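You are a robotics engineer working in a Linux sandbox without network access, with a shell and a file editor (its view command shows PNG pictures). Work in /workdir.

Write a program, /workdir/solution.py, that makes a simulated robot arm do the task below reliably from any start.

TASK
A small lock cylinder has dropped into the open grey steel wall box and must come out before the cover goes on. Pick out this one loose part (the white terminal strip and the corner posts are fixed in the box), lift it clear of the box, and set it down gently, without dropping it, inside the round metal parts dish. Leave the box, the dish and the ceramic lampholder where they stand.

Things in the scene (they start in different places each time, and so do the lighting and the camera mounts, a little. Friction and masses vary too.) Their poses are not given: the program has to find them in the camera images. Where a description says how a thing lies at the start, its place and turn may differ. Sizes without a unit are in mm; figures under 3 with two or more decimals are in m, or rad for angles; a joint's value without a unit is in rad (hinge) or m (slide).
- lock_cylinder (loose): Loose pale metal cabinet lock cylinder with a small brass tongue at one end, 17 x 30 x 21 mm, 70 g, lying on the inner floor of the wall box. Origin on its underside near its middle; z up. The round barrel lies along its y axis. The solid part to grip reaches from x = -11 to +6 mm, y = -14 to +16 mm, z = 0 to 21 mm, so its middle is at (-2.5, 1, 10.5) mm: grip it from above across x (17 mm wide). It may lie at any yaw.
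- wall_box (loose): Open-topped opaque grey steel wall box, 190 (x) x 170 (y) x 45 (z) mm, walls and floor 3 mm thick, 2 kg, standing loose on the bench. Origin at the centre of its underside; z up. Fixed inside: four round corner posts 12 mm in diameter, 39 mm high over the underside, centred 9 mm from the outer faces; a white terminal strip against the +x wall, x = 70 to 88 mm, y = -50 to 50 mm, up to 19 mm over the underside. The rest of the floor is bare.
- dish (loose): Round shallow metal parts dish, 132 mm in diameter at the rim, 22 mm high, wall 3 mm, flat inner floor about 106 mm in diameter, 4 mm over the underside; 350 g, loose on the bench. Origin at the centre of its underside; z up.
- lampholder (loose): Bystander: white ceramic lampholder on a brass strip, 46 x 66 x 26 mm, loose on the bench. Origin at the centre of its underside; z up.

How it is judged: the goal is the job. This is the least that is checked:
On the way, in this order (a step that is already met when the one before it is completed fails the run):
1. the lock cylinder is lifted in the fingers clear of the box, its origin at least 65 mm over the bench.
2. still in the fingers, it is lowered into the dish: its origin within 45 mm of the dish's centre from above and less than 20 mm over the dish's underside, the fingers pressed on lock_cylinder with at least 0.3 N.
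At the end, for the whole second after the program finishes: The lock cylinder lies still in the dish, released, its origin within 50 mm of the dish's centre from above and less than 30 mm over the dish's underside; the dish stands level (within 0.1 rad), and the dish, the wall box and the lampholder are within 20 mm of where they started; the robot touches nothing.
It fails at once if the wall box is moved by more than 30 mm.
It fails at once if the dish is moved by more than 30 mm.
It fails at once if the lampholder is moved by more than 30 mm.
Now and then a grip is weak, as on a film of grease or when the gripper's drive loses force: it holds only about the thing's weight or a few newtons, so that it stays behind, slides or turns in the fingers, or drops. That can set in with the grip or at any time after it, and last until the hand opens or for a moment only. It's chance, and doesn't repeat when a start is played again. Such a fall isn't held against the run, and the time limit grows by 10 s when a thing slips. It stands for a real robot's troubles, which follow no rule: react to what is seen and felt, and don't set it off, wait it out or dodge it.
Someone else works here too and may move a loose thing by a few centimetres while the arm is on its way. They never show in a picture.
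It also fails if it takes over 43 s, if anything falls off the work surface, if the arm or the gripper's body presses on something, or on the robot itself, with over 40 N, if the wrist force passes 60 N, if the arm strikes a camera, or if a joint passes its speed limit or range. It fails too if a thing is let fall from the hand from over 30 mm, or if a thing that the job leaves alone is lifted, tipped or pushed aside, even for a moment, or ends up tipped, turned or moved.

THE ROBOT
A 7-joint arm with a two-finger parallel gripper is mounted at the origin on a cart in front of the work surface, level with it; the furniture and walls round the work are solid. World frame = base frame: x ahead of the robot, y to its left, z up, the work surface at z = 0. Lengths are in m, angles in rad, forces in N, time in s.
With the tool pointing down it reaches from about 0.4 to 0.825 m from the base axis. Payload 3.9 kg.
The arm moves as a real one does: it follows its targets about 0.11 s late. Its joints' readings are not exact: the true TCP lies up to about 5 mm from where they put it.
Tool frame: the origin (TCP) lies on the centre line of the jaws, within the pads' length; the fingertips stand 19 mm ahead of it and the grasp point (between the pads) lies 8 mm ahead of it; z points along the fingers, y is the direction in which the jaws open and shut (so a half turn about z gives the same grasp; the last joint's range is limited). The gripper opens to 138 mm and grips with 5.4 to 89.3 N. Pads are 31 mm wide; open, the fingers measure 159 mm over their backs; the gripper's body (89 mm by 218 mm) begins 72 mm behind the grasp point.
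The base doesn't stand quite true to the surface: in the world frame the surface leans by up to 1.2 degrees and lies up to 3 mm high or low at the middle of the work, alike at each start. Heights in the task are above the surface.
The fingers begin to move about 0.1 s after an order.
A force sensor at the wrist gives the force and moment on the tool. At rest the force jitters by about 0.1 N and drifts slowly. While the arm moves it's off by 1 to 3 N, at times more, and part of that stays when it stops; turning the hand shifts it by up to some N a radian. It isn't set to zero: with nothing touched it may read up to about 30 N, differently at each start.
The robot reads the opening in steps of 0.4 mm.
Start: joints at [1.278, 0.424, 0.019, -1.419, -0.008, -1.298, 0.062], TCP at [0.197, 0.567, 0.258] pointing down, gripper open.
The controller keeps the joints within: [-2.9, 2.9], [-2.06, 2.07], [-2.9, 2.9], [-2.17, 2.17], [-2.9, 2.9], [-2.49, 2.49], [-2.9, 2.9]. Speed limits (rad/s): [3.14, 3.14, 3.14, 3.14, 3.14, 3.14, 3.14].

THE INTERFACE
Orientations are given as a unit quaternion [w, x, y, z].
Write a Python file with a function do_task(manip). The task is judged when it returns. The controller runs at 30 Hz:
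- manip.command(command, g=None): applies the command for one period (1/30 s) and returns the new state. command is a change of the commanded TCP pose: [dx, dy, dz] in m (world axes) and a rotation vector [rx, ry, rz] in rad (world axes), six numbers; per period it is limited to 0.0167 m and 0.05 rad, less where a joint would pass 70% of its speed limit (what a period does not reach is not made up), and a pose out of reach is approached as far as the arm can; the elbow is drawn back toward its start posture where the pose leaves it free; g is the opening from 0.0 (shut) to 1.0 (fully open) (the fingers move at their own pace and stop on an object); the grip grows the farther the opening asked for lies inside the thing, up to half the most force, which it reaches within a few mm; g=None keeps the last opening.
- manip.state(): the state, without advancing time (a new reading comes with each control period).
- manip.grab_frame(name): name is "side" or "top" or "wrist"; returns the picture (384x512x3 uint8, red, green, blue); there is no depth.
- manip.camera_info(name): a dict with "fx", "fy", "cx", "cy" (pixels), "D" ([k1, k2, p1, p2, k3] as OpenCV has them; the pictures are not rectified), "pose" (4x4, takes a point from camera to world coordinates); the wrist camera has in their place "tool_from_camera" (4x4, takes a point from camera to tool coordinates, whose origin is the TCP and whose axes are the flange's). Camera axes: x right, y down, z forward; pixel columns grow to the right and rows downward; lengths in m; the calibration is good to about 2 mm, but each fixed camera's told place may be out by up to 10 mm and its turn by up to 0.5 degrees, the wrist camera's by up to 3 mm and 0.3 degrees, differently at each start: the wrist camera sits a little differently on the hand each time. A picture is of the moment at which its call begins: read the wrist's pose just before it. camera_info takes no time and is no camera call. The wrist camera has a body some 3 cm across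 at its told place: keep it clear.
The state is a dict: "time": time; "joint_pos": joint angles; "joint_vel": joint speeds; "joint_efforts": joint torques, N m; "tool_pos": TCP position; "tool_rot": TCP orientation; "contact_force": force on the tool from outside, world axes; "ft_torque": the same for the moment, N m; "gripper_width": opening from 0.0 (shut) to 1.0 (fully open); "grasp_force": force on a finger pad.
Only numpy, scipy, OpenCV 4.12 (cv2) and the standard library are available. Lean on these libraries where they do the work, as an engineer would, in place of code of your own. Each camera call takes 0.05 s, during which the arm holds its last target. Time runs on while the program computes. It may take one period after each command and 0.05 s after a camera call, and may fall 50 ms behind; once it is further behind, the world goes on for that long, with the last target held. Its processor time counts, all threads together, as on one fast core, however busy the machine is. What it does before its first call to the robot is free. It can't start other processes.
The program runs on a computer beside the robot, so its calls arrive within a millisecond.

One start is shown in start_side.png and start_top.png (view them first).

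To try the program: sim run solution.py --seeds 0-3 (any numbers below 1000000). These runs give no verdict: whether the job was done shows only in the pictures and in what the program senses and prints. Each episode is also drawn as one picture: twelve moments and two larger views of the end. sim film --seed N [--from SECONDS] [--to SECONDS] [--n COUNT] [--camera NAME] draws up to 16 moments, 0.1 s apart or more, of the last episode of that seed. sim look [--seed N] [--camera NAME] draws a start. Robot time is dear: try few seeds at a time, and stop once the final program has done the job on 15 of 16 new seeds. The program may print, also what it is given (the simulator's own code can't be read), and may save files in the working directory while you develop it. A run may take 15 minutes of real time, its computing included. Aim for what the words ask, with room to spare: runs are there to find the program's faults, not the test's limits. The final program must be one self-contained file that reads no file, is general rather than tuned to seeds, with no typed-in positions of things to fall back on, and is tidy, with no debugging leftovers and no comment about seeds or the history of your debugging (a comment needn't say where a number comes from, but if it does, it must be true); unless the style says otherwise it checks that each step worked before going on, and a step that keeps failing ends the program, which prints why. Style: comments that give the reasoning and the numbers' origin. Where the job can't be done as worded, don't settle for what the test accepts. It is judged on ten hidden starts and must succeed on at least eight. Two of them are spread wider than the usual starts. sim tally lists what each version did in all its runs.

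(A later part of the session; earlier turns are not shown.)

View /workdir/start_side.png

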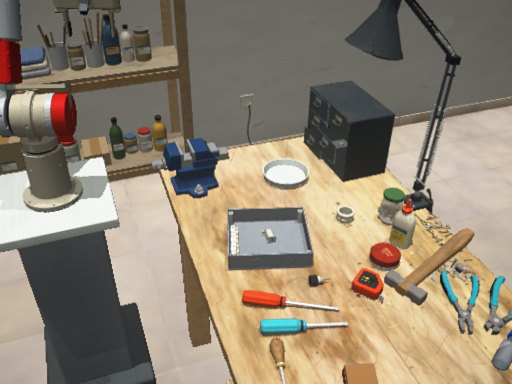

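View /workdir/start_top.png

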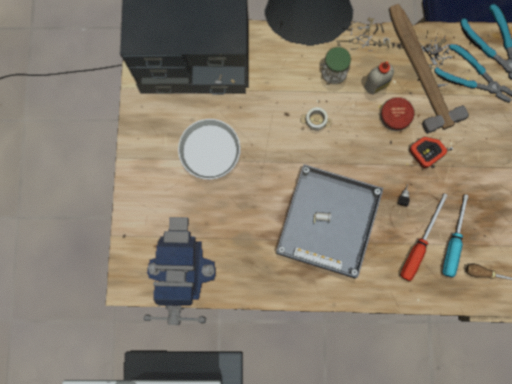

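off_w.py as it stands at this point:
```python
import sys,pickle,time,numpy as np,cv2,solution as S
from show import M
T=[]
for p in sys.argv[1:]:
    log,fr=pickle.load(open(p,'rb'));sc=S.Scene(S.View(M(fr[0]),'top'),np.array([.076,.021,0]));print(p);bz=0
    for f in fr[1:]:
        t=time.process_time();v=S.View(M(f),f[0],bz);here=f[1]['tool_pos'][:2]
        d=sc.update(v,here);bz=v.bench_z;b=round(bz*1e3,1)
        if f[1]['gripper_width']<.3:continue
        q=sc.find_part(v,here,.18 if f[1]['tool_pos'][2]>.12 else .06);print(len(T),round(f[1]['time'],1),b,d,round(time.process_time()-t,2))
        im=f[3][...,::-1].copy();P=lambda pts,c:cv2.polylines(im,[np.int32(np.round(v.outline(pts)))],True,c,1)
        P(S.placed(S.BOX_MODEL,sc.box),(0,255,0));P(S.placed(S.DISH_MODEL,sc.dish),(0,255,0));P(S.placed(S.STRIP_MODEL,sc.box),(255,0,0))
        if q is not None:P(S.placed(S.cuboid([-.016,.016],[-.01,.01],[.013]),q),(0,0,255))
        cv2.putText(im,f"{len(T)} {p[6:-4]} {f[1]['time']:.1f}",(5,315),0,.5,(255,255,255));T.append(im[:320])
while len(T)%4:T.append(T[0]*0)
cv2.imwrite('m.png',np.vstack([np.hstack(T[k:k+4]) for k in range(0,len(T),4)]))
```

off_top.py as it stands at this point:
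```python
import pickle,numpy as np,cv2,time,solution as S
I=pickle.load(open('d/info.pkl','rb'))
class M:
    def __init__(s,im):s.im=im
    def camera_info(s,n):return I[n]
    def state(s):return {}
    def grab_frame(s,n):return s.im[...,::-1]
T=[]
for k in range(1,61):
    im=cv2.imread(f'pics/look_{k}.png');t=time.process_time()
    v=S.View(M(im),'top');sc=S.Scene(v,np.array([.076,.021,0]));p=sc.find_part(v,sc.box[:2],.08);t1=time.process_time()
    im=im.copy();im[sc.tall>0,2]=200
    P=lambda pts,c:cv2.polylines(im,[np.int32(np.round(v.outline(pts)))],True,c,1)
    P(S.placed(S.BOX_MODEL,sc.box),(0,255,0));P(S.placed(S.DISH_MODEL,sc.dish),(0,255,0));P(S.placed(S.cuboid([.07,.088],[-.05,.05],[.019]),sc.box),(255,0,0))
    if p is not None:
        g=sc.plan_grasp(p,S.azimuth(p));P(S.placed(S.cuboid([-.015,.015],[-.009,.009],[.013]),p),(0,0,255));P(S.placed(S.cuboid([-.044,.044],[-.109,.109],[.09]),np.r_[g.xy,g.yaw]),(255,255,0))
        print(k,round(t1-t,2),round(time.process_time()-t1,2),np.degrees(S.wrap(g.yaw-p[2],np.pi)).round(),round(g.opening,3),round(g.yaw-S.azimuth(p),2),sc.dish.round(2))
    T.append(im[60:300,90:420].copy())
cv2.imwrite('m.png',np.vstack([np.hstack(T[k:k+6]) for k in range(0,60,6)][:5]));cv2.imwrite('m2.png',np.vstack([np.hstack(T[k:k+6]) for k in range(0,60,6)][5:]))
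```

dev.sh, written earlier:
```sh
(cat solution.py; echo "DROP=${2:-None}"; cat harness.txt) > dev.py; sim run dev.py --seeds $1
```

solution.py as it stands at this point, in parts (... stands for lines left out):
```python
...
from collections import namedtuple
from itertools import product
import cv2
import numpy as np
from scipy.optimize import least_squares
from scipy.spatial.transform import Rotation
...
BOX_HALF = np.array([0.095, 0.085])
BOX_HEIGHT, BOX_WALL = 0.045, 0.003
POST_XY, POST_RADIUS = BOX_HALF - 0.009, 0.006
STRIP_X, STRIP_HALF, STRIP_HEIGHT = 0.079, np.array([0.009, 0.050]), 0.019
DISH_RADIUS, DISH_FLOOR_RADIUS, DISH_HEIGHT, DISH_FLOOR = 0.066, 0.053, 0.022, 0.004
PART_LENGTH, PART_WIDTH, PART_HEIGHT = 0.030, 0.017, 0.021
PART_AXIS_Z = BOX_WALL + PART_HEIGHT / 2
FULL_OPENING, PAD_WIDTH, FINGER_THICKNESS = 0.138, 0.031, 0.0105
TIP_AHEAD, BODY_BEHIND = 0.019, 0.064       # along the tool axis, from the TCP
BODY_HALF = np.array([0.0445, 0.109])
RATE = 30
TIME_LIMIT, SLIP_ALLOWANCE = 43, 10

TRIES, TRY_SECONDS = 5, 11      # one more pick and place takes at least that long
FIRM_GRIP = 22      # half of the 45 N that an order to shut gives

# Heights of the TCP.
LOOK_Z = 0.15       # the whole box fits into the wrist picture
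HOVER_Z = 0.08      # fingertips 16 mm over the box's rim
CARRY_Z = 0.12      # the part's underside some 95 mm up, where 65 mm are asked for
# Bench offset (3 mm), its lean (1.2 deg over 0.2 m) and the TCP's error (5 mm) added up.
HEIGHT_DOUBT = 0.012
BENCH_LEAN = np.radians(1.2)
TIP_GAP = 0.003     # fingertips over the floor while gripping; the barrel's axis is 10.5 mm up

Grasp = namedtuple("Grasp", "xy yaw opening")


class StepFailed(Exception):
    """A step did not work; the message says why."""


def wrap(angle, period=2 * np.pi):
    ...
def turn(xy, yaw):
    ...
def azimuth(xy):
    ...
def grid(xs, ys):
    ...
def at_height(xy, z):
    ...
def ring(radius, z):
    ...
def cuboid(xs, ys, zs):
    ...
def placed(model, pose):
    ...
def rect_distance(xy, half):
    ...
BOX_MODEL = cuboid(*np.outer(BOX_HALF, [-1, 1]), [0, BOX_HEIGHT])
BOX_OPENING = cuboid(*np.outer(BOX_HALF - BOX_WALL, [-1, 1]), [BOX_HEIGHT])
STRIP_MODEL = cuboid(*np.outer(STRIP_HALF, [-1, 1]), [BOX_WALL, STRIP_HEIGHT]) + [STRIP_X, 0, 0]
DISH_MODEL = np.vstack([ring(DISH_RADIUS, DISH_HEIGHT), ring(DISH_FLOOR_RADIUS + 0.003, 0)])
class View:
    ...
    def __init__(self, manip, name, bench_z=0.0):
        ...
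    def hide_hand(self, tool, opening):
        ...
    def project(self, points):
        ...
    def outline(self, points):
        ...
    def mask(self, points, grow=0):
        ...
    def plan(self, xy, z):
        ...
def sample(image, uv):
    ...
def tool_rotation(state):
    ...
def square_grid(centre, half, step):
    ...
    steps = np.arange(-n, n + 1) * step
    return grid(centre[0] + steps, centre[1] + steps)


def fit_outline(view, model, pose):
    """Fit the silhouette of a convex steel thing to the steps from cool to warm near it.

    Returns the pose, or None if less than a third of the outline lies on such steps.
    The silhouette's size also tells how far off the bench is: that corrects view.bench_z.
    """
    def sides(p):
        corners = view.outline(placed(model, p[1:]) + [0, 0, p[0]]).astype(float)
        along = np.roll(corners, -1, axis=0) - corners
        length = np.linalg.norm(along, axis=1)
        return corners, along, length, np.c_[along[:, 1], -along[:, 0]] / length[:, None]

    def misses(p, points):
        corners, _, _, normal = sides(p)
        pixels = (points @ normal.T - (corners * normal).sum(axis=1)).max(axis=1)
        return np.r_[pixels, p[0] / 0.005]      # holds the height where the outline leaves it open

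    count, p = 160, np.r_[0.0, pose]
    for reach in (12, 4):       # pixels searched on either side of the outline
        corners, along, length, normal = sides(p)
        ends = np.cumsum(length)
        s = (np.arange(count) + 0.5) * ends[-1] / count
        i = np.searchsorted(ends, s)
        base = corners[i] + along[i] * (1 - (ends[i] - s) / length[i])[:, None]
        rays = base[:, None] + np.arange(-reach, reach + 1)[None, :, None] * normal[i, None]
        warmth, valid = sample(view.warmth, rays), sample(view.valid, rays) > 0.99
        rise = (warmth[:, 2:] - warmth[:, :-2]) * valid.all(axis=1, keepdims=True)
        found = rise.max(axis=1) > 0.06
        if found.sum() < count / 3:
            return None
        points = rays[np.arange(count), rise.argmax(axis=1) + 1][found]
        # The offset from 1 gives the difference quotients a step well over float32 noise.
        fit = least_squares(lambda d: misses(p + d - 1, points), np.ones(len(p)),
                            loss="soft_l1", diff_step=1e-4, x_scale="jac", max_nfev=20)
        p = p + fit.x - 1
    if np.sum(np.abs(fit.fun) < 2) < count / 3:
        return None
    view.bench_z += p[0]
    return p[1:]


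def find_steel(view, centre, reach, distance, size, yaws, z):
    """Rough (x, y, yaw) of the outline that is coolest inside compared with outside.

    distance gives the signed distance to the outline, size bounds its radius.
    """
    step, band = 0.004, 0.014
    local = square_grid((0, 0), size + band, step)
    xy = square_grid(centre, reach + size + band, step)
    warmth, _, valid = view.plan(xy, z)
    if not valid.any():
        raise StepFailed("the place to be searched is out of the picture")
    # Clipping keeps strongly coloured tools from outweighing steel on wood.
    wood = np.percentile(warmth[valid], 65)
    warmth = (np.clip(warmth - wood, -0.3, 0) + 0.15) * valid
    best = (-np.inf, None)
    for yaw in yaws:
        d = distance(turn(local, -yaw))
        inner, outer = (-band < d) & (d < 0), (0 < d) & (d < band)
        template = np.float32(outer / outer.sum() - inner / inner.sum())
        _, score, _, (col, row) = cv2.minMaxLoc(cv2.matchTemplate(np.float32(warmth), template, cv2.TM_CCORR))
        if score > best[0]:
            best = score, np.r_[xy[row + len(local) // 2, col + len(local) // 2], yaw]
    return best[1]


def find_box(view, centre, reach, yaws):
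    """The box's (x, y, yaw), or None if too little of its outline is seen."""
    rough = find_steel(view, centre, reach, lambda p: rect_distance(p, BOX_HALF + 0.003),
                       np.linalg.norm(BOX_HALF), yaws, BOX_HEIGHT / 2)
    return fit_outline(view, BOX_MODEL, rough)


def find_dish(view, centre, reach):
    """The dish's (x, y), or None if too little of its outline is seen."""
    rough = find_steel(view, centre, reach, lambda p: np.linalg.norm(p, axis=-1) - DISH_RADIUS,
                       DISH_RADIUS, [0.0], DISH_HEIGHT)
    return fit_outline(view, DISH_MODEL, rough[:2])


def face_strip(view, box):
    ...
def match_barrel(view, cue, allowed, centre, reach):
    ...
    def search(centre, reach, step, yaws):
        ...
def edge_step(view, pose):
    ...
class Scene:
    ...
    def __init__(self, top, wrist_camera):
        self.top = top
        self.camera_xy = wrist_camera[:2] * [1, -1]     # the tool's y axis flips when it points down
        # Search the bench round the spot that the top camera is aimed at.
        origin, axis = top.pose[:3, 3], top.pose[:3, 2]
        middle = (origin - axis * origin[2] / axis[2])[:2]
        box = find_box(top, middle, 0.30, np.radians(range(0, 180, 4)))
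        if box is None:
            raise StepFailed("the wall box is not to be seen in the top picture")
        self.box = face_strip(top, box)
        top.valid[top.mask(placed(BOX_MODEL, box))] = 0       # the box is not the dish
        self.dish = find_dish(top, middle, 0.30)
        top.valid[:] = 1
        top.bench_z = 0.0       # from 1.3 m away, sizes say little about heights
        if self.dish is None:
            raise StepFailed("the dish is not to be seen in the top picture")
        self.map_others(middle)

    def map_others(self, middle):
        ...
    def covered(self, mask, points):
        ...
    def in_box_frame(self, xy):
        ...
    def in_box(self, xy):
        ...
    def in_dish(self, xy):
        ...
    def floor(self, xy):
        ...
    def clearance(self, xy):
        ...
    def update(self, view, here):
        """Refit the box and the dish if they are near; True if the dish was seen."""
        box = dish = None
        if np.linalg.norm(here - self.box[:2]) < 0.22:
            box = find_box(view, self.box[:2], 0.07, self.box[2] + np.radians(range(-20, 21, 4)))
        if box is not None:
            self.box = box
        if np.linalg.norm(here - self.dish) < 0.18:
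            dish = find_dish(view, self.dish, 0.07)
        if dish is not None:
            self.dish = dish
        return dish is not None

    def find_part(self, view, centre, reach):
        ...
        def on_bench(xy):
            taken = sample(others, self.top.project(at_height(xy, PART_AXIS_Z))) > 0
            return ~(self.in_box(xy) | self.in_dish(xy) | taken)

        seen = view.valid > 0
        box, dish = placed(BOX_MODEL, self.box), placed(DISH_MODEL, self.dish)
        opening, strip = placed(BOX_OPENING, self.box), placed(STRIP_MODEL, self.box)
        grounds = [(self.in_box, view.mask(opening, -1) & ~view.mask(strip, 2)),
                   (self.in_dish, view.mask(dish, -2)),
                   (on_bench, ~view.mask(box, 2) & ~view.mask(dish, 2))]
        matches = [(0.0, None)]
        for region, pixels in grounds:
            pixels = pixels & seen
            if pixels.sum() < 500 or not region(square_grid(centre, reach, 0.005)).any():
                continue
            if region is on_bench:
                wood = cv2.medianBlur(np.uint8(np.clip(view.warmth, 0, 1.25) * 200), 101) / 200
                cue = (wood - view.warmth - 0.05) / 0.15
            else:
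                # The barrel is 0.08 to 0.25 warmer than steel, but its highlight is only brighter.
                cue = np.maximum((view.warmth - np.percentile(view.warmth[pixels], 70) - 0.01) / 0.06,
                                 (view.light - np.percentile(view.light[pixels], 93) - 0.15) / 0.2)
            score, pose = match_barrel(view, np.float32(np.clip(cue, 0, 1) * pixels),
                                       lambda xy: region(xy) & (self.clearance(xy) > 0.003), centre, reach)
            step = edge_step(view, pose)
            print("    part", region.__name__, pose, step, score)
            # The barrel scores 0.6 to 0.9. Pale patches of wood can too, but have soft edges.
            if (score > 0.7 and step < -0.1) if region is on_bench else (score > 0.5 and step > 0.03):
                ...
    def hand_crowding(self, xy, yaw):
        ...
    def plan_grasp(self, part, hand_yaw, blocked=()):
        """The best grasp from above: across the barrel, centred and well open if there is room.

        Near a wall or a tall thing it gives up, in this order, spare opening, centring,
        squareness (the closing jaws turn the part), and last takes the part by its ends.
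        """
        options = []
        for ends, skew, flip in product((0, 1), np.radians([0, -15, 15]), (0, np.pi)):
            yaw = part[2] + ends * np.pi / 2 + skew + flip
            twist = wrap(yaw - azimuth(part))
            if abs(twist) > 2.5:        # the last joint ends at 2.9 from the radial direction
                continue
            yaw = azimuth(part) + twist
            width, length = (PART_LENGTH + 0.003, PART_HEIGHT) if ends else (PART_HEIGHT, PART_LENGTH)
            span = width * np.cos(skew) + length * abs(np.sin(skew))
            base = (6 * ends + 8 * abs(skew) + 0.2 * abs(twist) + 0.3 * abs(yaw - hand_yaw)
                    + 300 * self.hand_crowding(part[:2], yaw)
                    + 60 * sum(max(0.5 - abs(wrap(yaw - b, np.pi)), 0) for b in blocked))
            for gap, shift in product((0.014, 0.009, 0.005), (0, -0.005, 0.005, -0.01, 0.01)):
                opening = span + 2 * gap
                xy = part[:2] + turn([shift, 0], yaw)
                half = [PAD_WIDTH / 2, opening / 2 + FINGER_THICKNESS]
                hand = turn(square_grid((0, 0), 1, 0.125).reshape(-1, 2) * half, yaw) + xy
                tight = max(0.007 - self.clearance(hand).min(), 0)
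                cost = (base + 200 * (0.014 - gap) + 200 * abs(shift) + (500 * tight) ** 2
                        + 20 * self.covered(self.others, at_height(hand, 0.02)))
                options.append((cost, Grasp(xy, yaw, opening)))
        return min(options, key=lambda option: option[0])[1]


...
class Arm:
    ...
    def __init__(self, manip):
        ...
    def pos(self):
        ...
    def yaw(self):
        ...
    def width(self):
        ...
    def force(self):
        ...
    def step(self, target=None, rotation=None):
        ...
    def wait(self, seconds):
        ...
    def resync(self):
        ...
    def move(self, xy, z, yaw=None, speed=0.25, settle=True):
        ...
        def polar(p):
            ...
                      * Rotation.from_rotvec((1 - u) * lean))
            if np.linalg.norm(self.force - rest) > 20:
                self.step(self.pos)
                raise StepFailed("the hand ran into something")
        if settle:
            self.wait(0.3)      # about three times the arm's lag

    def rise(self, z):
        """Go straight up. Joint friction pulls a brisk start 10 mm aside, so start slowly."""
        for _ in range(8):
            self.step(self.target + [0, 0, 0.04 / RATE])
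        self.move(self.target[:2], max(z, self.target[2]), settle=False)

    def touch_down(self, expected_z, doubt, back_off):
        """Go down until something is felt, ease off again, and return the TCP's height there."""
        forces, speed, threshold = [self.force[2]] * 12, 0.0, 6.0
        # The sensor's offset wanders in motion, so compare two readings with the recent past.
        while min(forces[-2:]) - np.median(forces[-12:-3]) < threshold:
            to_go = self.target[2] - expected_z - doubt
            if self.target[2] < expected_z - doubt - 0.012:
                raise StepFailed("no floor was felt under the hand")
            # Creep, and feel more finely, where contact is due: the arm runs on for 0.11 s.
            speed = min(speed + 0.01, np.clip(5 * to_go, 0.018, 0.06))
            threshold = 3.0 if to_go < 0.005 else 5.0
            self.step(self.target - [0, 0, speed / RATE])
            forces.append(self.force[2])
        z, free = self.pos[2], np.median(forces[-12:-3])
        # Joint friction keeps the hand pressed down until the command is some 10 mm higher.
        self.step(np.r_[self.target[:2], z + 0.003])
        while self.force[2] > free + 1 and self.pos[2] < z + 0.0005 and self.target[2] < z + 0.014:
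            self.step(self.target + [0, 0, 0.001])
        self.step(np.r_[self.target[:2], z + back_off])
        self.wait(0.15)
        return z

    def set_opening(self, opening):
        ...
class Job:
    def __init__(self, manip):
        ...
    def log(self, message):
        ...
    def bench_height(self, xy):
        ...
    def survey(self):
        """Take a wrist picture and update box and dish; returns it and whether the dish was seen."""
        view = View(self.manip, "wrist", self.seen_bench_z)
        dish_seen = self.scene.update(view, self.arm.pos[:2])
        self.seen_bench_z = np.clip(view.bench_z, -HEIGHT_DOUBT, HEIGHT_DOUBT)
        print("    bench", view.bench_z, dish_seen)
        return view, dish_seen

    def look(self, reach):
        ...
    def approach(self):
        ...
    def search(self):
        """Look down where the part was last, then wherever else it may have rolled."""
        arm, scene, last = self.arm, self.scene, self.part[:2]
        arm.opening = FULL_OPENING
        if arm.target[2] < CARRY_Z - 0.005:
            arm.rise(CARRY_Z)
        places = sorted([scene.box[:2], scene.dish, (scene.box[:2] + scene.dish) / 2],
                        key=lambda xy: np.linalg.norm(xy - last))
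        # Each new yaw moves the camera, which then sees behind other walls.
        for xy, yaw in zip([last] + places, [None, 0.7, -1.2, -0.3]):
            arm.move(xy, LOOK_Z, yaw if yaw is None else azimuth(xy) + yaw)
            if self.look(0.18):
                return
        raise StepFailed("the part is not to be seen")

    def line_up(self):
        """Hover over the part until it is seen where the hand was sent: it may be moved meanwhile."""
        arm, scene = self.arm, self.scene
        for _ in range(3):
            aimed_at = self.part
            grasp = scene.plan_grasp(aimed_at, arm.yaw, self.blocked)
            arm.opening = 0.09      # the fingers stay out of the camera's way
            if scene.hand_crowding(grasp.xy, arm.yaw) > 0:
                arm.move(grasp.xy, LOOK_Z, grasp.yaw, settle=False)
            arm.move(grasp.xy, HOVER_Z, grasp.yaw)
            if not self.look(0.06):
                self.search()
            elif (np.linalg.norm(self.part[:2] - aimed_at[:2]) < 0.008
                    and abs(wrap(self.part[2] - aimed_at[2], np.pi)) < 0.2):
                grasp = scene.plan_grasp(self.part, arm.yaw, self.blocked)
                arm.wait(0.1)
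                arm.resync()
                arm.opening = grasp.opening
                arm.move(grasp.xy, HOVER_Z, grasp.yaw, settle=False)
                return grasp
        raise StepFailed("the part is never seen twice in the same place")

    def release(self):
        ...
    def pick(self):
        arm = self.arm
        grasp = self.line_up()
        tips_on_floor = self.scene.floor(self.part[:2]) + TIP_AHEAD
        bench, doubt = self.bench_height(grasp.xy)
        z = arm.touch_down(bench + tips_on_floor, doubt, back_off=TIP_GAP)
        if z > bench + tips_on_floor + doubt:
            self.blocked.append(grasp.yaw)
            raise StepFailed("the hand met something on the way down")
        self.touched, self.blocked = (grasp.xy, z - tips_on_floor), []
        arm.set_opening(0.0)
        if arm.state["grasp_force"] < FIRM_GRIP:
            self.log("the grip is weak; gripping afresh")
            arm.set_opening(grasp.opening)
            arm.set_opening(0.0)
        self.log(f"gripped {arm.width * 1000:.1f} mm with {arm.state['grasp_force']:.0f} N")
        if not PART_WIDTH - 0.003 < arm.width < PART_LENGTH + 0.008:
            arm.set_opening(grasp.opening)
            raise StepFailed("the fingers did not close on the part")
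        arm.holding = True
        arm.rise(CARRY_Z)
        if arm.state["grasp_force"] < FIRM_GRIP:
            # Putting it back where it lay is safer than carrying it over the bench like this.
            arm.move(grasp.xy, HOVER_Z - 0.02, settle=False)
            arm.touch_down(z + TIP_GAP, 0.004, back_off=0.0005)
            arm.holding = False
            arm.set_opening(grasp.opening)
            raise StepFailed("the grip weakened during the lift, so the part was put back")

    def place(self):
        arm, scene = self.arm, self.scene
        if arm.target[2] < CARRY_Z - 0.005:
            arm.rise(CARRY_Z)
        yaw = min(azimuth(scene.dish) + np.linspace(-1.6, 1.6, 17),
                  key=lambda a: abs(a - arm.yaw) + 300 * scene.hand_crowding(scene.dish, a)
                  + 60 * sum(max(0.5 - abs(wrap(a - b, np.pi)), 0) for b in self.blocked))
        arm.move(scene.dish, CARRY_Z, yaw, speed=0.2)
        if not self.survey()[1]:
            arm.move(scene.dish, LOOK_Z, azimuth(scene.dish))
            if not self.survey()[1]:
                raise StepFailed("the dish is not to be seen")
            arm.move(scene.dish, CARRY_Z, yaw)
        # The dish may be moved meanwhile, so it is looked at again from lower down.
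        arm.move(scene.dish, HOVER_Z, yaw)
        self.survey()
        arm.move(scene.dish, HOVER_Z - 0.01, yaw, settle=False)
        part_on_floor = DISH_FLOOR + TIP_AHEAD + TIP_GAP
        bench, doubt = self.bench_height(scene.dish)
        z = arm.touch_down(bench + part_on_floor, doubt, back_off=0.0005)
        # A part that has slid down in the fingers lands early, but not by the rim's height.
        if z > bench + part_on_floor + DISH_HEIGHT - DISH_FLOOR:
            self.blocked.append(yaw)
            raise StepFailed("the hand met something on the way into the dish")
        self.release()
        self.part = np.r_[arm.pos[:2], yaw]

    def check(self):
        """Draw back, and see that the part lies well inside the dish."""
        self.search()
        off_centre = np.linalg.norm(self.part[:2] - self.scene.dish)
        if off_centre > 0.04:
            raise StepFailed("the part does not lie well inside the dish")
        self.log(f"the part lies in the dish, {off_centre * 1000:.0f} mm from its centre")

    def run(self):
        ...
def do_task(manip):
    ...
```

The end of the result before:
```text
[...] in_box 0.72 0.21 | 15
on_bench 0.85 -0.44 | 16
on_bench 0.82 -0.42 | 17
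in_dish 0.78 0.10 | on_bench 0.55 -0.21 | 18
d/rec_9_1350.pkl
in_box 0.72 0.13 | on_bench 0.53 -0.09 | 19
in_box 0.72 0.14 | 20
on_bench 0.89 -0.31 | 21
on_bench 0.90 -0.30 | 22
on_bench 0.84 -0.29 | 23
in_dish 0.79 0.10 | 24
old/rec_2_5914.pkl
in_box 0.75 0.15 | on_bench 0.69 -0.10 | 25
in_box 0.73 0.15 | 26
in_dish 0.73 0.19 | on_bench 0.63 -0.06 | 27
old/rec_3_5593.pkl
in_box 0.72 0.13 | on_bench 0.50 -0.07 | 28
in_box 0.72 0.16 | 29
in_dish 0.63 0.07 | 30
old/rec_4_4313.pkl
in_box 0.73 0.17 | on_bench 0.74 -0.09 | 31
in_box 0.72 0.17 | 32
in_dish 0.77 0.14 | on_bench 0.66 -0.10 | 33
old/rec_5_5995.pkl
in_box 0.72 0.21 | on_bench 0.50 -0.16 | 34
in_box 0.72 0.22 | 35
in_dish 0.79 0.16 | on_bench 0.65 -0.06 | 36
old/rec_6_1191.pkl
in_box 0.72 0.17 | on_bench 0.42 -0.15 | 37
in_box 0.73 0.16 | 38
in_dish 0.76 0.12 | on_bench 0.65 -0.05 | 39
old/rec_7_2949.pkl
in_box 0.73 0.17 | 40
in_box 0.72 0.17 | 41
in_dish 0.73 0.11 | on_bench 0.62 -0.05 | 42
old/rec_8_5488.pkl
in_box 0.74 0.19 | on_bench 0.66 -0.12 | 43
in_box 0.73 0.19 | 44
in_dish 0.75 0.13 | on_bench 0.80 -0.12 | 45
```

```bash
cd /workdir; sed -i 's/step < -0.1)/step < -0.17)/' solution.py; mv d/rec_* old/; (bash dev.sh 14,29 "[14]"; bash dev.sh 22,37 "[38]") | grep -av "part in\|part on\|bench -\|drawn";  python3 off_w.py d/rec_* >/dev/null
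```

View /workdir/m.png

```text
seed 14: ran (28.04 s, 0.79 s of it while the program computed)
  peaks (forces smoothed over 0.04 s; joint_speed as a share of its limit): {'wrist_N': 8.39, 'joint_speed': 0.47}
  printed:
    REC 14_4905
      9.3 s: gripped 16.7 mm with 45 N
    FORCED DROP 10.6583 [ 0.5125047  -0.36639395  0.12029409]
     11.2 s: the part slipped out of the fingers
     16.6 s: gripped 20.6 mm with 45 N
     26.6 s: the part lies in the dish, 23 mm from its centre
seed 29: ran (25.92 s, 0.9 s of it while the program computed)
  peaks (forces smoothed over 0.04 s; joint_speed as a share of its limit): {'wrist_N': 7.09, 'joint_speed': 0.48}
  printed:
    REC 13_702
      8.6 s: gripped 31.8 mm with 45 N
    FORCED DROP 9.8917 [ 0.59733491 -0.18768256  0.12101616]
     10.4 s: the part slipped out of the fingers
     16.6 s: gripped 16.7 mm with 45 N
     24.4 s: the part lies in the dish, 16 mm from its centre
2 run
seed 22: ran (30.67 s, 0.63 s of it while the program computed)
  peaks (forces smoothed over 0.04 s; joint_speed as a share of its limit): {'wrist_N': 12.7, 'joint_speed': 0.37}
  printed:
    REC 16_8678
      8.8 s: gripped 16.7 mm with 45 N
    FORCED DROP 10.8667 [ 0.6424685  -0.11682508  0.12252813]
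     11.4 s: the part slipped out of the fingers
     16.9 s: gripped 24.1 mm with 45 N
     19.7 s: the dish is not to be seen
        bench 0.02124855489072608 True
        bench 0.012 False
     22.6 s: the hand met something on the way into the dish
        bench 0.023665140691287324 True
        bench 0.012 False
     26.9 s: the hand met something on the way into the dish
        bench 0.012 False
        bench 0.012 False
     29.3 s: the dish is not to be seen
    Giving up: 5 tries have failed.
seed 37: stopped at 43.00 s: out of time (43.0 s, 1.75 s of it while the program computed)
  peaks (forces smoothed over 0.04 s; joint_speed as a share of its limit): {'wrist_N': 18.74, 'joint_speed': 0.53}
  printed:
    REC 15_6162
      8.9 s: gripped 16.7 mm with 45 N
    FORCED DROP 10.9583 [ 0.57546266 -0.09091427  0.12342836]
     11.5 s: the part slipped out of the fingers
     18.0 s: gripped 16.7 mm with 45 N
        bench 0.10147381095155783 True
        bench 0.012 False
     30.7 s: the part does not lie well inside the dish
     37.7 s: the hand met something on the way down
2 run
```

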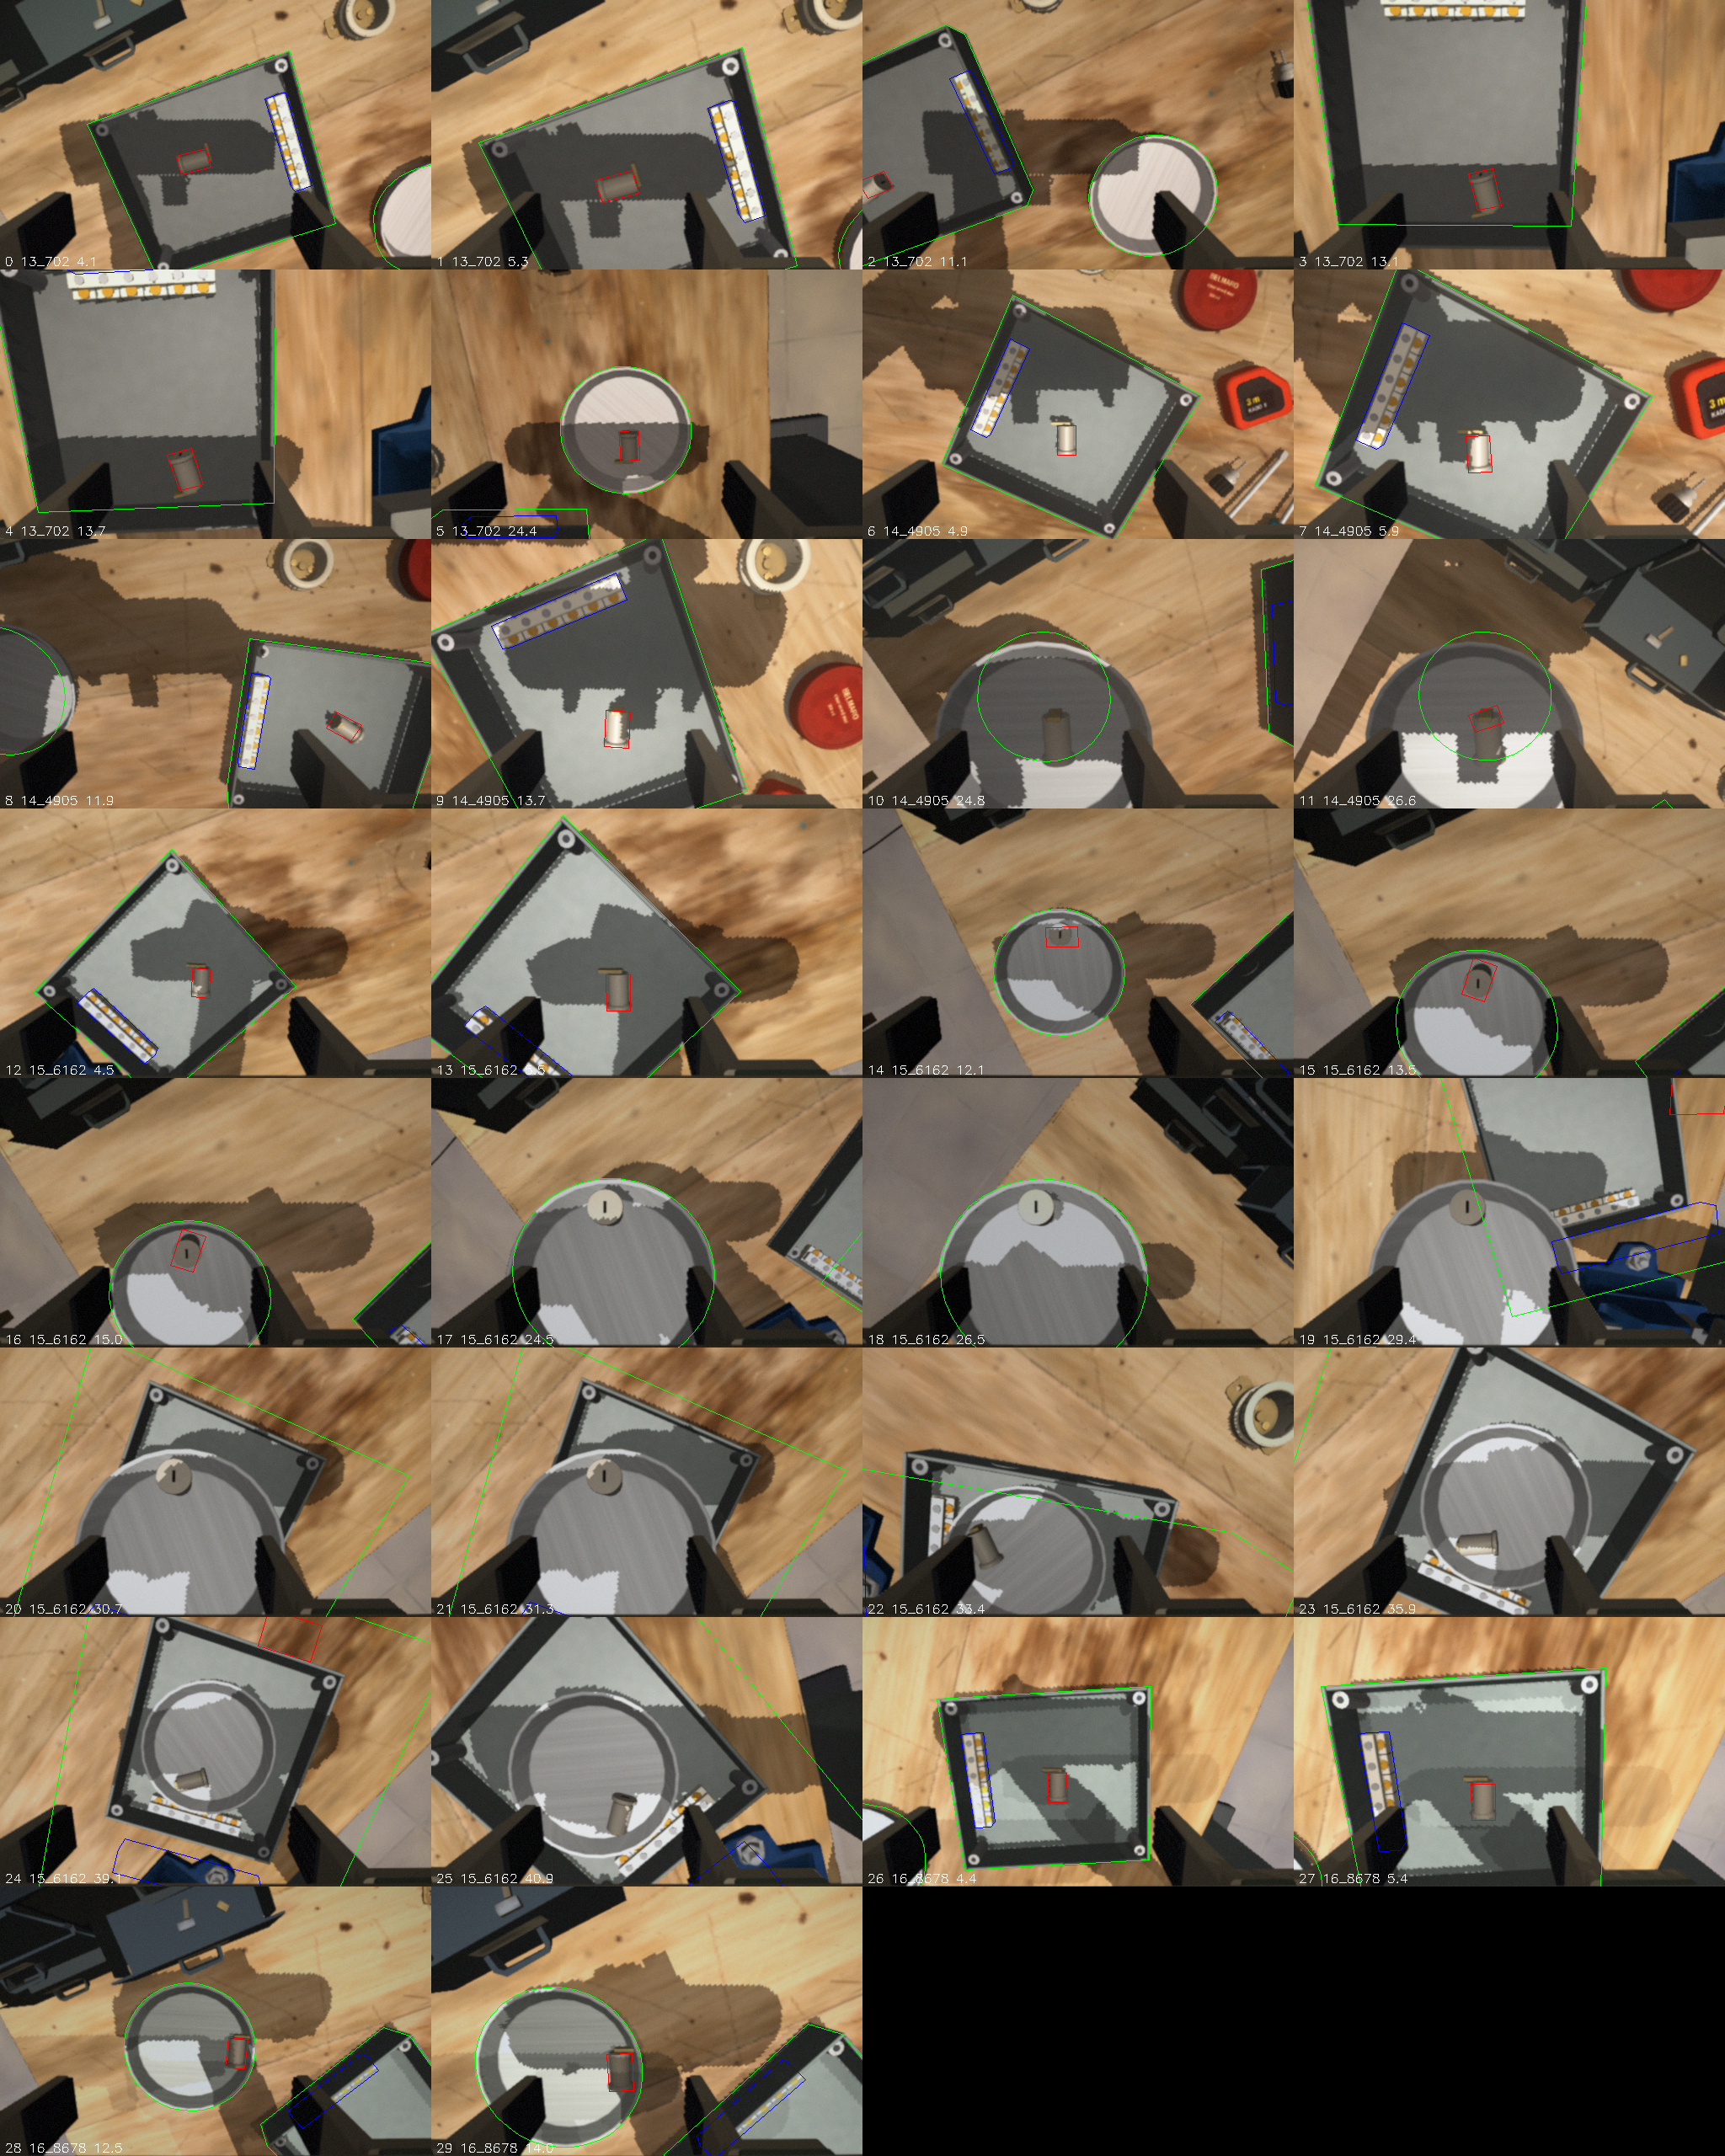

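```bash
cd /workdir; python3 - <<'E'
s=open('solution.py').read()
def between(a,b,new):
    global s
    i=s.index(a);j=s.index(b,i) if b else len(s);s=s[:i]+new+s[j:]
def rep(a,b):
    global s
    assert s.count(a)==1,(a,s.count(a));s=s.replace(a,b)
rep('''        arm.opening = FULL_OPENING
        if arm.target[2] < CARRY_Z - 0.005:
            arm.rise(CARRY_Z)
''','''        arm.rise(CARRY_Z)
        arm.opening = FULL_OPENING      # only up here: wide open, the fingers would jam in the dish
''')
rep('''        if arm.target[2] < CARRY_Z - 0.005:
            arm.rise(CARRY_Z)
''','''        arm.rise(CARRY_Z)
''')
between('    def rise(self','    def touch_down','''    def rise(self, z):
        """Go straight up to z, if below it."""
        if self.target[2] > z - 0.012:
            return
        # Joint friction pulls a brisk start some 10 mm aside, so the first 10 mm are slow.
        for _ in range(8):
            self.step(self.target + [0, 0, 0.04 / RATE])
        self.move(self.target[:2], z, settle=False)

''')
rep('''    Returns the pose, or None if less than a third of the outline lies on such steps.
    The silhouette's size also tells how far off the bench is: that corrects view.bench_z.
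''','''    Returns the share of the outline that lies on such steps, the pose, and how much higher
    than view.bench_z the thing stands, which the silhouette's size tells.
''')
rep('''        return np.r_[pixels, p[0] / 0.005]      # holds the height where the outline leaves it open

    count, p = 160, np.r_[0.0, pose]
''','''        return np.r_[pixels, (p - start) / 0.005]       # holds what the seen edges leave open

    count = 160
    p = start = np.r_[0.0, pose]
''')
rep("(p - start) / 0.005]   ","(p - start) / scale]   ")
rep("    p = start = np.r_[0.0, pose]\n","    p = start = np.r_[0.0, pose]\n    scale = np.array([0.005, 0.005, 0.005, 0.05])[:len(p)]\n")
rep('''        if found.sum() < count / 3:
            return None
''','''        if found.sum() < count / 4:
            return 0.0, pose, 0.0
''')
between('    if np.sum(np.abs(fit.fun) < 2)','def find_steel','''    return np.sum(np.abs(fit.fun[:len(points)]) < 2) / count, p[1:], p[0]


def locate(view, model, rough, known):
    """The exact pose of a steel thing, or None if too little of it is seen; corrects view.bench_z.

    The known pose stands unless the rough new one explains clearly more of the outline.
    """
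    share, pose, lift = fit_outline(view, model, rough)
    if known is not None:
        unmoved = fit_outline(view, model, known)
        if unmoved[0] > share - 0.08:
            share, pose, lift = unmoved
    # The height is only checked from close by: from afar, sizes say little about it.
    if share < 1 / 3 or (known is not None and abs(view.bench_z + lift) > 2 * HEIGHT_DOUBT):
        return None
    if known is not None:
        view.bench_z += lift
    return pose


''')
rep("def find_box(view, centre, reach, yaws):","def find_box(view, centre, reach, yaws, known=None):")
rep("def find_dish(view, centre, reach):","def find_dish(view, centre, reach, known=None):")
rep("return fit_outline(view, BOX_MODEL, rough)","return locate(view, BOX_MODEL, rough, known)")
rep("return fit_outline(view, DISH_MODEL, rough[:2])","return locate(view, DISH_MODEL, rough[:2], known)")
rep("        top.bench_z = 0.0       # from 1.3 m away, sizes say little about heights\n","")
rep("np.radians(range(-20, 21, 4)))","np.radians(range(-20, 21, 4)), self.box)")
rep("find_dish(view, self.dish, 0.07)","find_dish(view, self.dish, 0.07, self.dish)")
rep('"xy yaw opening"','"xy yaw opening room"')
rep("(0, -0.005, 0.005, -0.01, 0.01)","(0, -0.005, 0.005, -0.009, 0.009, -0.013, 0.013)")
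rep('''                tight = max(0.007 - self.clearance(hand).min(), 0)
                cost = (base + 200 * (0.014 - gap) + 200 * abs(shift) + (500 * tight) ** 2
''','''                room = self.clearance(hand).min()
                cost = (base + 200 * (0.014 - gap) + 200 * abs(shift)
                        + (500 * max(0.007 - room, 0)) ** 2 + 1000 * (room < LEAST_ROOM)
''')
rep("Grasp(xy, yaw, opening)","Grasp(xy, yaw, opening, room)")
rep("FIRM_GRIP = ","LEAST_ROOM = 0.001      # between the fingers and a wall; with less they might grip the wall too\nFIRM_GRIP = ")
rep('''                arm.wait(0.1)
''','''                if grasp.room < LEAST_ROOM:
                    raise StepFailed("the part lies too close to a wall to be gripped safely")
                arm.wait(0.1)
''')
rep('''        self.seen_bench_z = np.clip(view.bench_z, -HEIGHT_DOUBT, HEIGHT_DOUBT)
        print("    bench", view.bench_z, dish_seen)
''','''        self.seen_bench_z = view.bench_z
''')
rep('''        self.search()
        off_centre''','''        dish_before = self.scene.dish
        self.search()
        off_centre''')
rep('''f"the part lies in the dish, {off_centre * 1000:.0f} mm from its centre")''','''f"the part lies in the dish, {off_centre * 1000:.0f} mm from its centre; "
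                 f"the dish is seen {np.linalg.norm(self.scene.dish - dish_before) * 1000:.0f} mm "
                 "from where it was before the set-down")''')
rep('''            print("    part", region.__name__, pose, step, score)\n''','')
open('solution.py','w').write(s)
E
python3 off_top.py | awk '$4!="0.0" && $4!="-0.0"'; python3 off_top.py | wc -l; python3 off_w.py d/rec_13* d/rec_16*  >/dev/null; cp m.png m3.png; mkdir -p bad; mv d/rec_* bad/; (bash dev.sh 14,29 "[14]"; bash dev.sh 22,37 "[38]") | grep -av "drawn";  python3 off_w.py d/rec_* >/dev/null
```

View /workdir/m.png

```text
29 0.1 0.03 75.0 0.065 -0.18 [ 0.4  -0.36]
30 0.11 0.03 -15.0 0.056 0.76 [ 0.49 -0.44]
34 0.11 0.03 -90.0 0.061 -0.27 [ 0.51 -0.46]
57 0.11 0.04 -15.0 0.056 1.07 [ 0.54 -0.31]
59
seed 14: ran (30.27 s, 1.1 s of it while the program computed)
  peaks (forces smoothed over 0.04 s; joint_speed as a share of its limit): {'wrist_N': 11.13, 'joint_speed': 0.34}
  printed:
    REC 17_4905
      9.4 s: gripped 16.7 mm with 45 N
    FORCED DROP 10.775 [ 0.51268304 -0.3658447   0.1204037 ]
     11.3 s: the part slipped out of the fingers
     20.4 s: gripped 31.8 mm with 45 N
     28.8 s: the part lies in the dish, 4 mm from its centre; the dish is seen 0 mm from where it was before the set-down
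seed 29: ran (27.12 s, 1.07 s of it while the program computed)
  peaks (forces smoothed over 0.04 s; joint_speed as a share of its limit): {'wrist_N': 12.2, 'joint_speed': 0.34}
  printed:
    REC 18_702
      8.7 s: gripped 31.8 mm with 45 N
    FORCED DROP 9.9583 [ 0.59718943 -0.18760754  0.12107124]
     10.5 s: the part slipped out of the fingers
     17.7 s: gripped 16.7 mm with 45 N
     25.6 s: the part lies in the dish, 5 mm from its centre; the dish is seen 0 mm from where it was before the set-down
2 run
seed 22: ran (23.52 s, 1.46 s of it while the program computed)
  peaks (forces smoothed over 0.04 s; joint_speed as a share of its limit): {'wrist_N': 7.82, 'joint_speed': 0.33}
  printed:
    REC 19_8678
      8.8 s: gripped 16.7 mm with 45 N
    FORCED DROP 10.8583 [ 0.64114129 -0.11816247  0.1226266 ]
     11.4 s: the part slipped out of the fingers
     13.6 s: the part lies too close to a wall to be gripped safely
     16.5 s: the part lies too close to a wall to be gripped safely
     19.3 s: the part lies too close to a wall to be gripped safely
     22.1 s: the part lies too close to a wall to be gripped safely
    Giving up: 5 tries have failed.
seed 37: ran (22.74 s, 1.56 s of it while the program computed)
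  peaks (forces smoothed over 0.04 s; joint_speed as a share of its limit): {'wrist_N': 12.55, 'joint_speed': 0.34}
  printed:
    REC 20_6162
      8.9 s: gripped 16.7 mm with 45 N
    FORCED DROP 11.025 [ 0.57640418 -0.09015758  0.12334648]
     11.5 s: the part slipped out of the fingers
     13.8 s: the part lies too close to a wall to be gripped safely
     16.3 s: the part lies too close to a wall to be gripped safely
     18.8 s: the part lies too close to a wall to be gripped safely
     21.3 s: the part lies too close to a wall to be gripped safely
    Giving up: 5 tries have failed.
2 run
```

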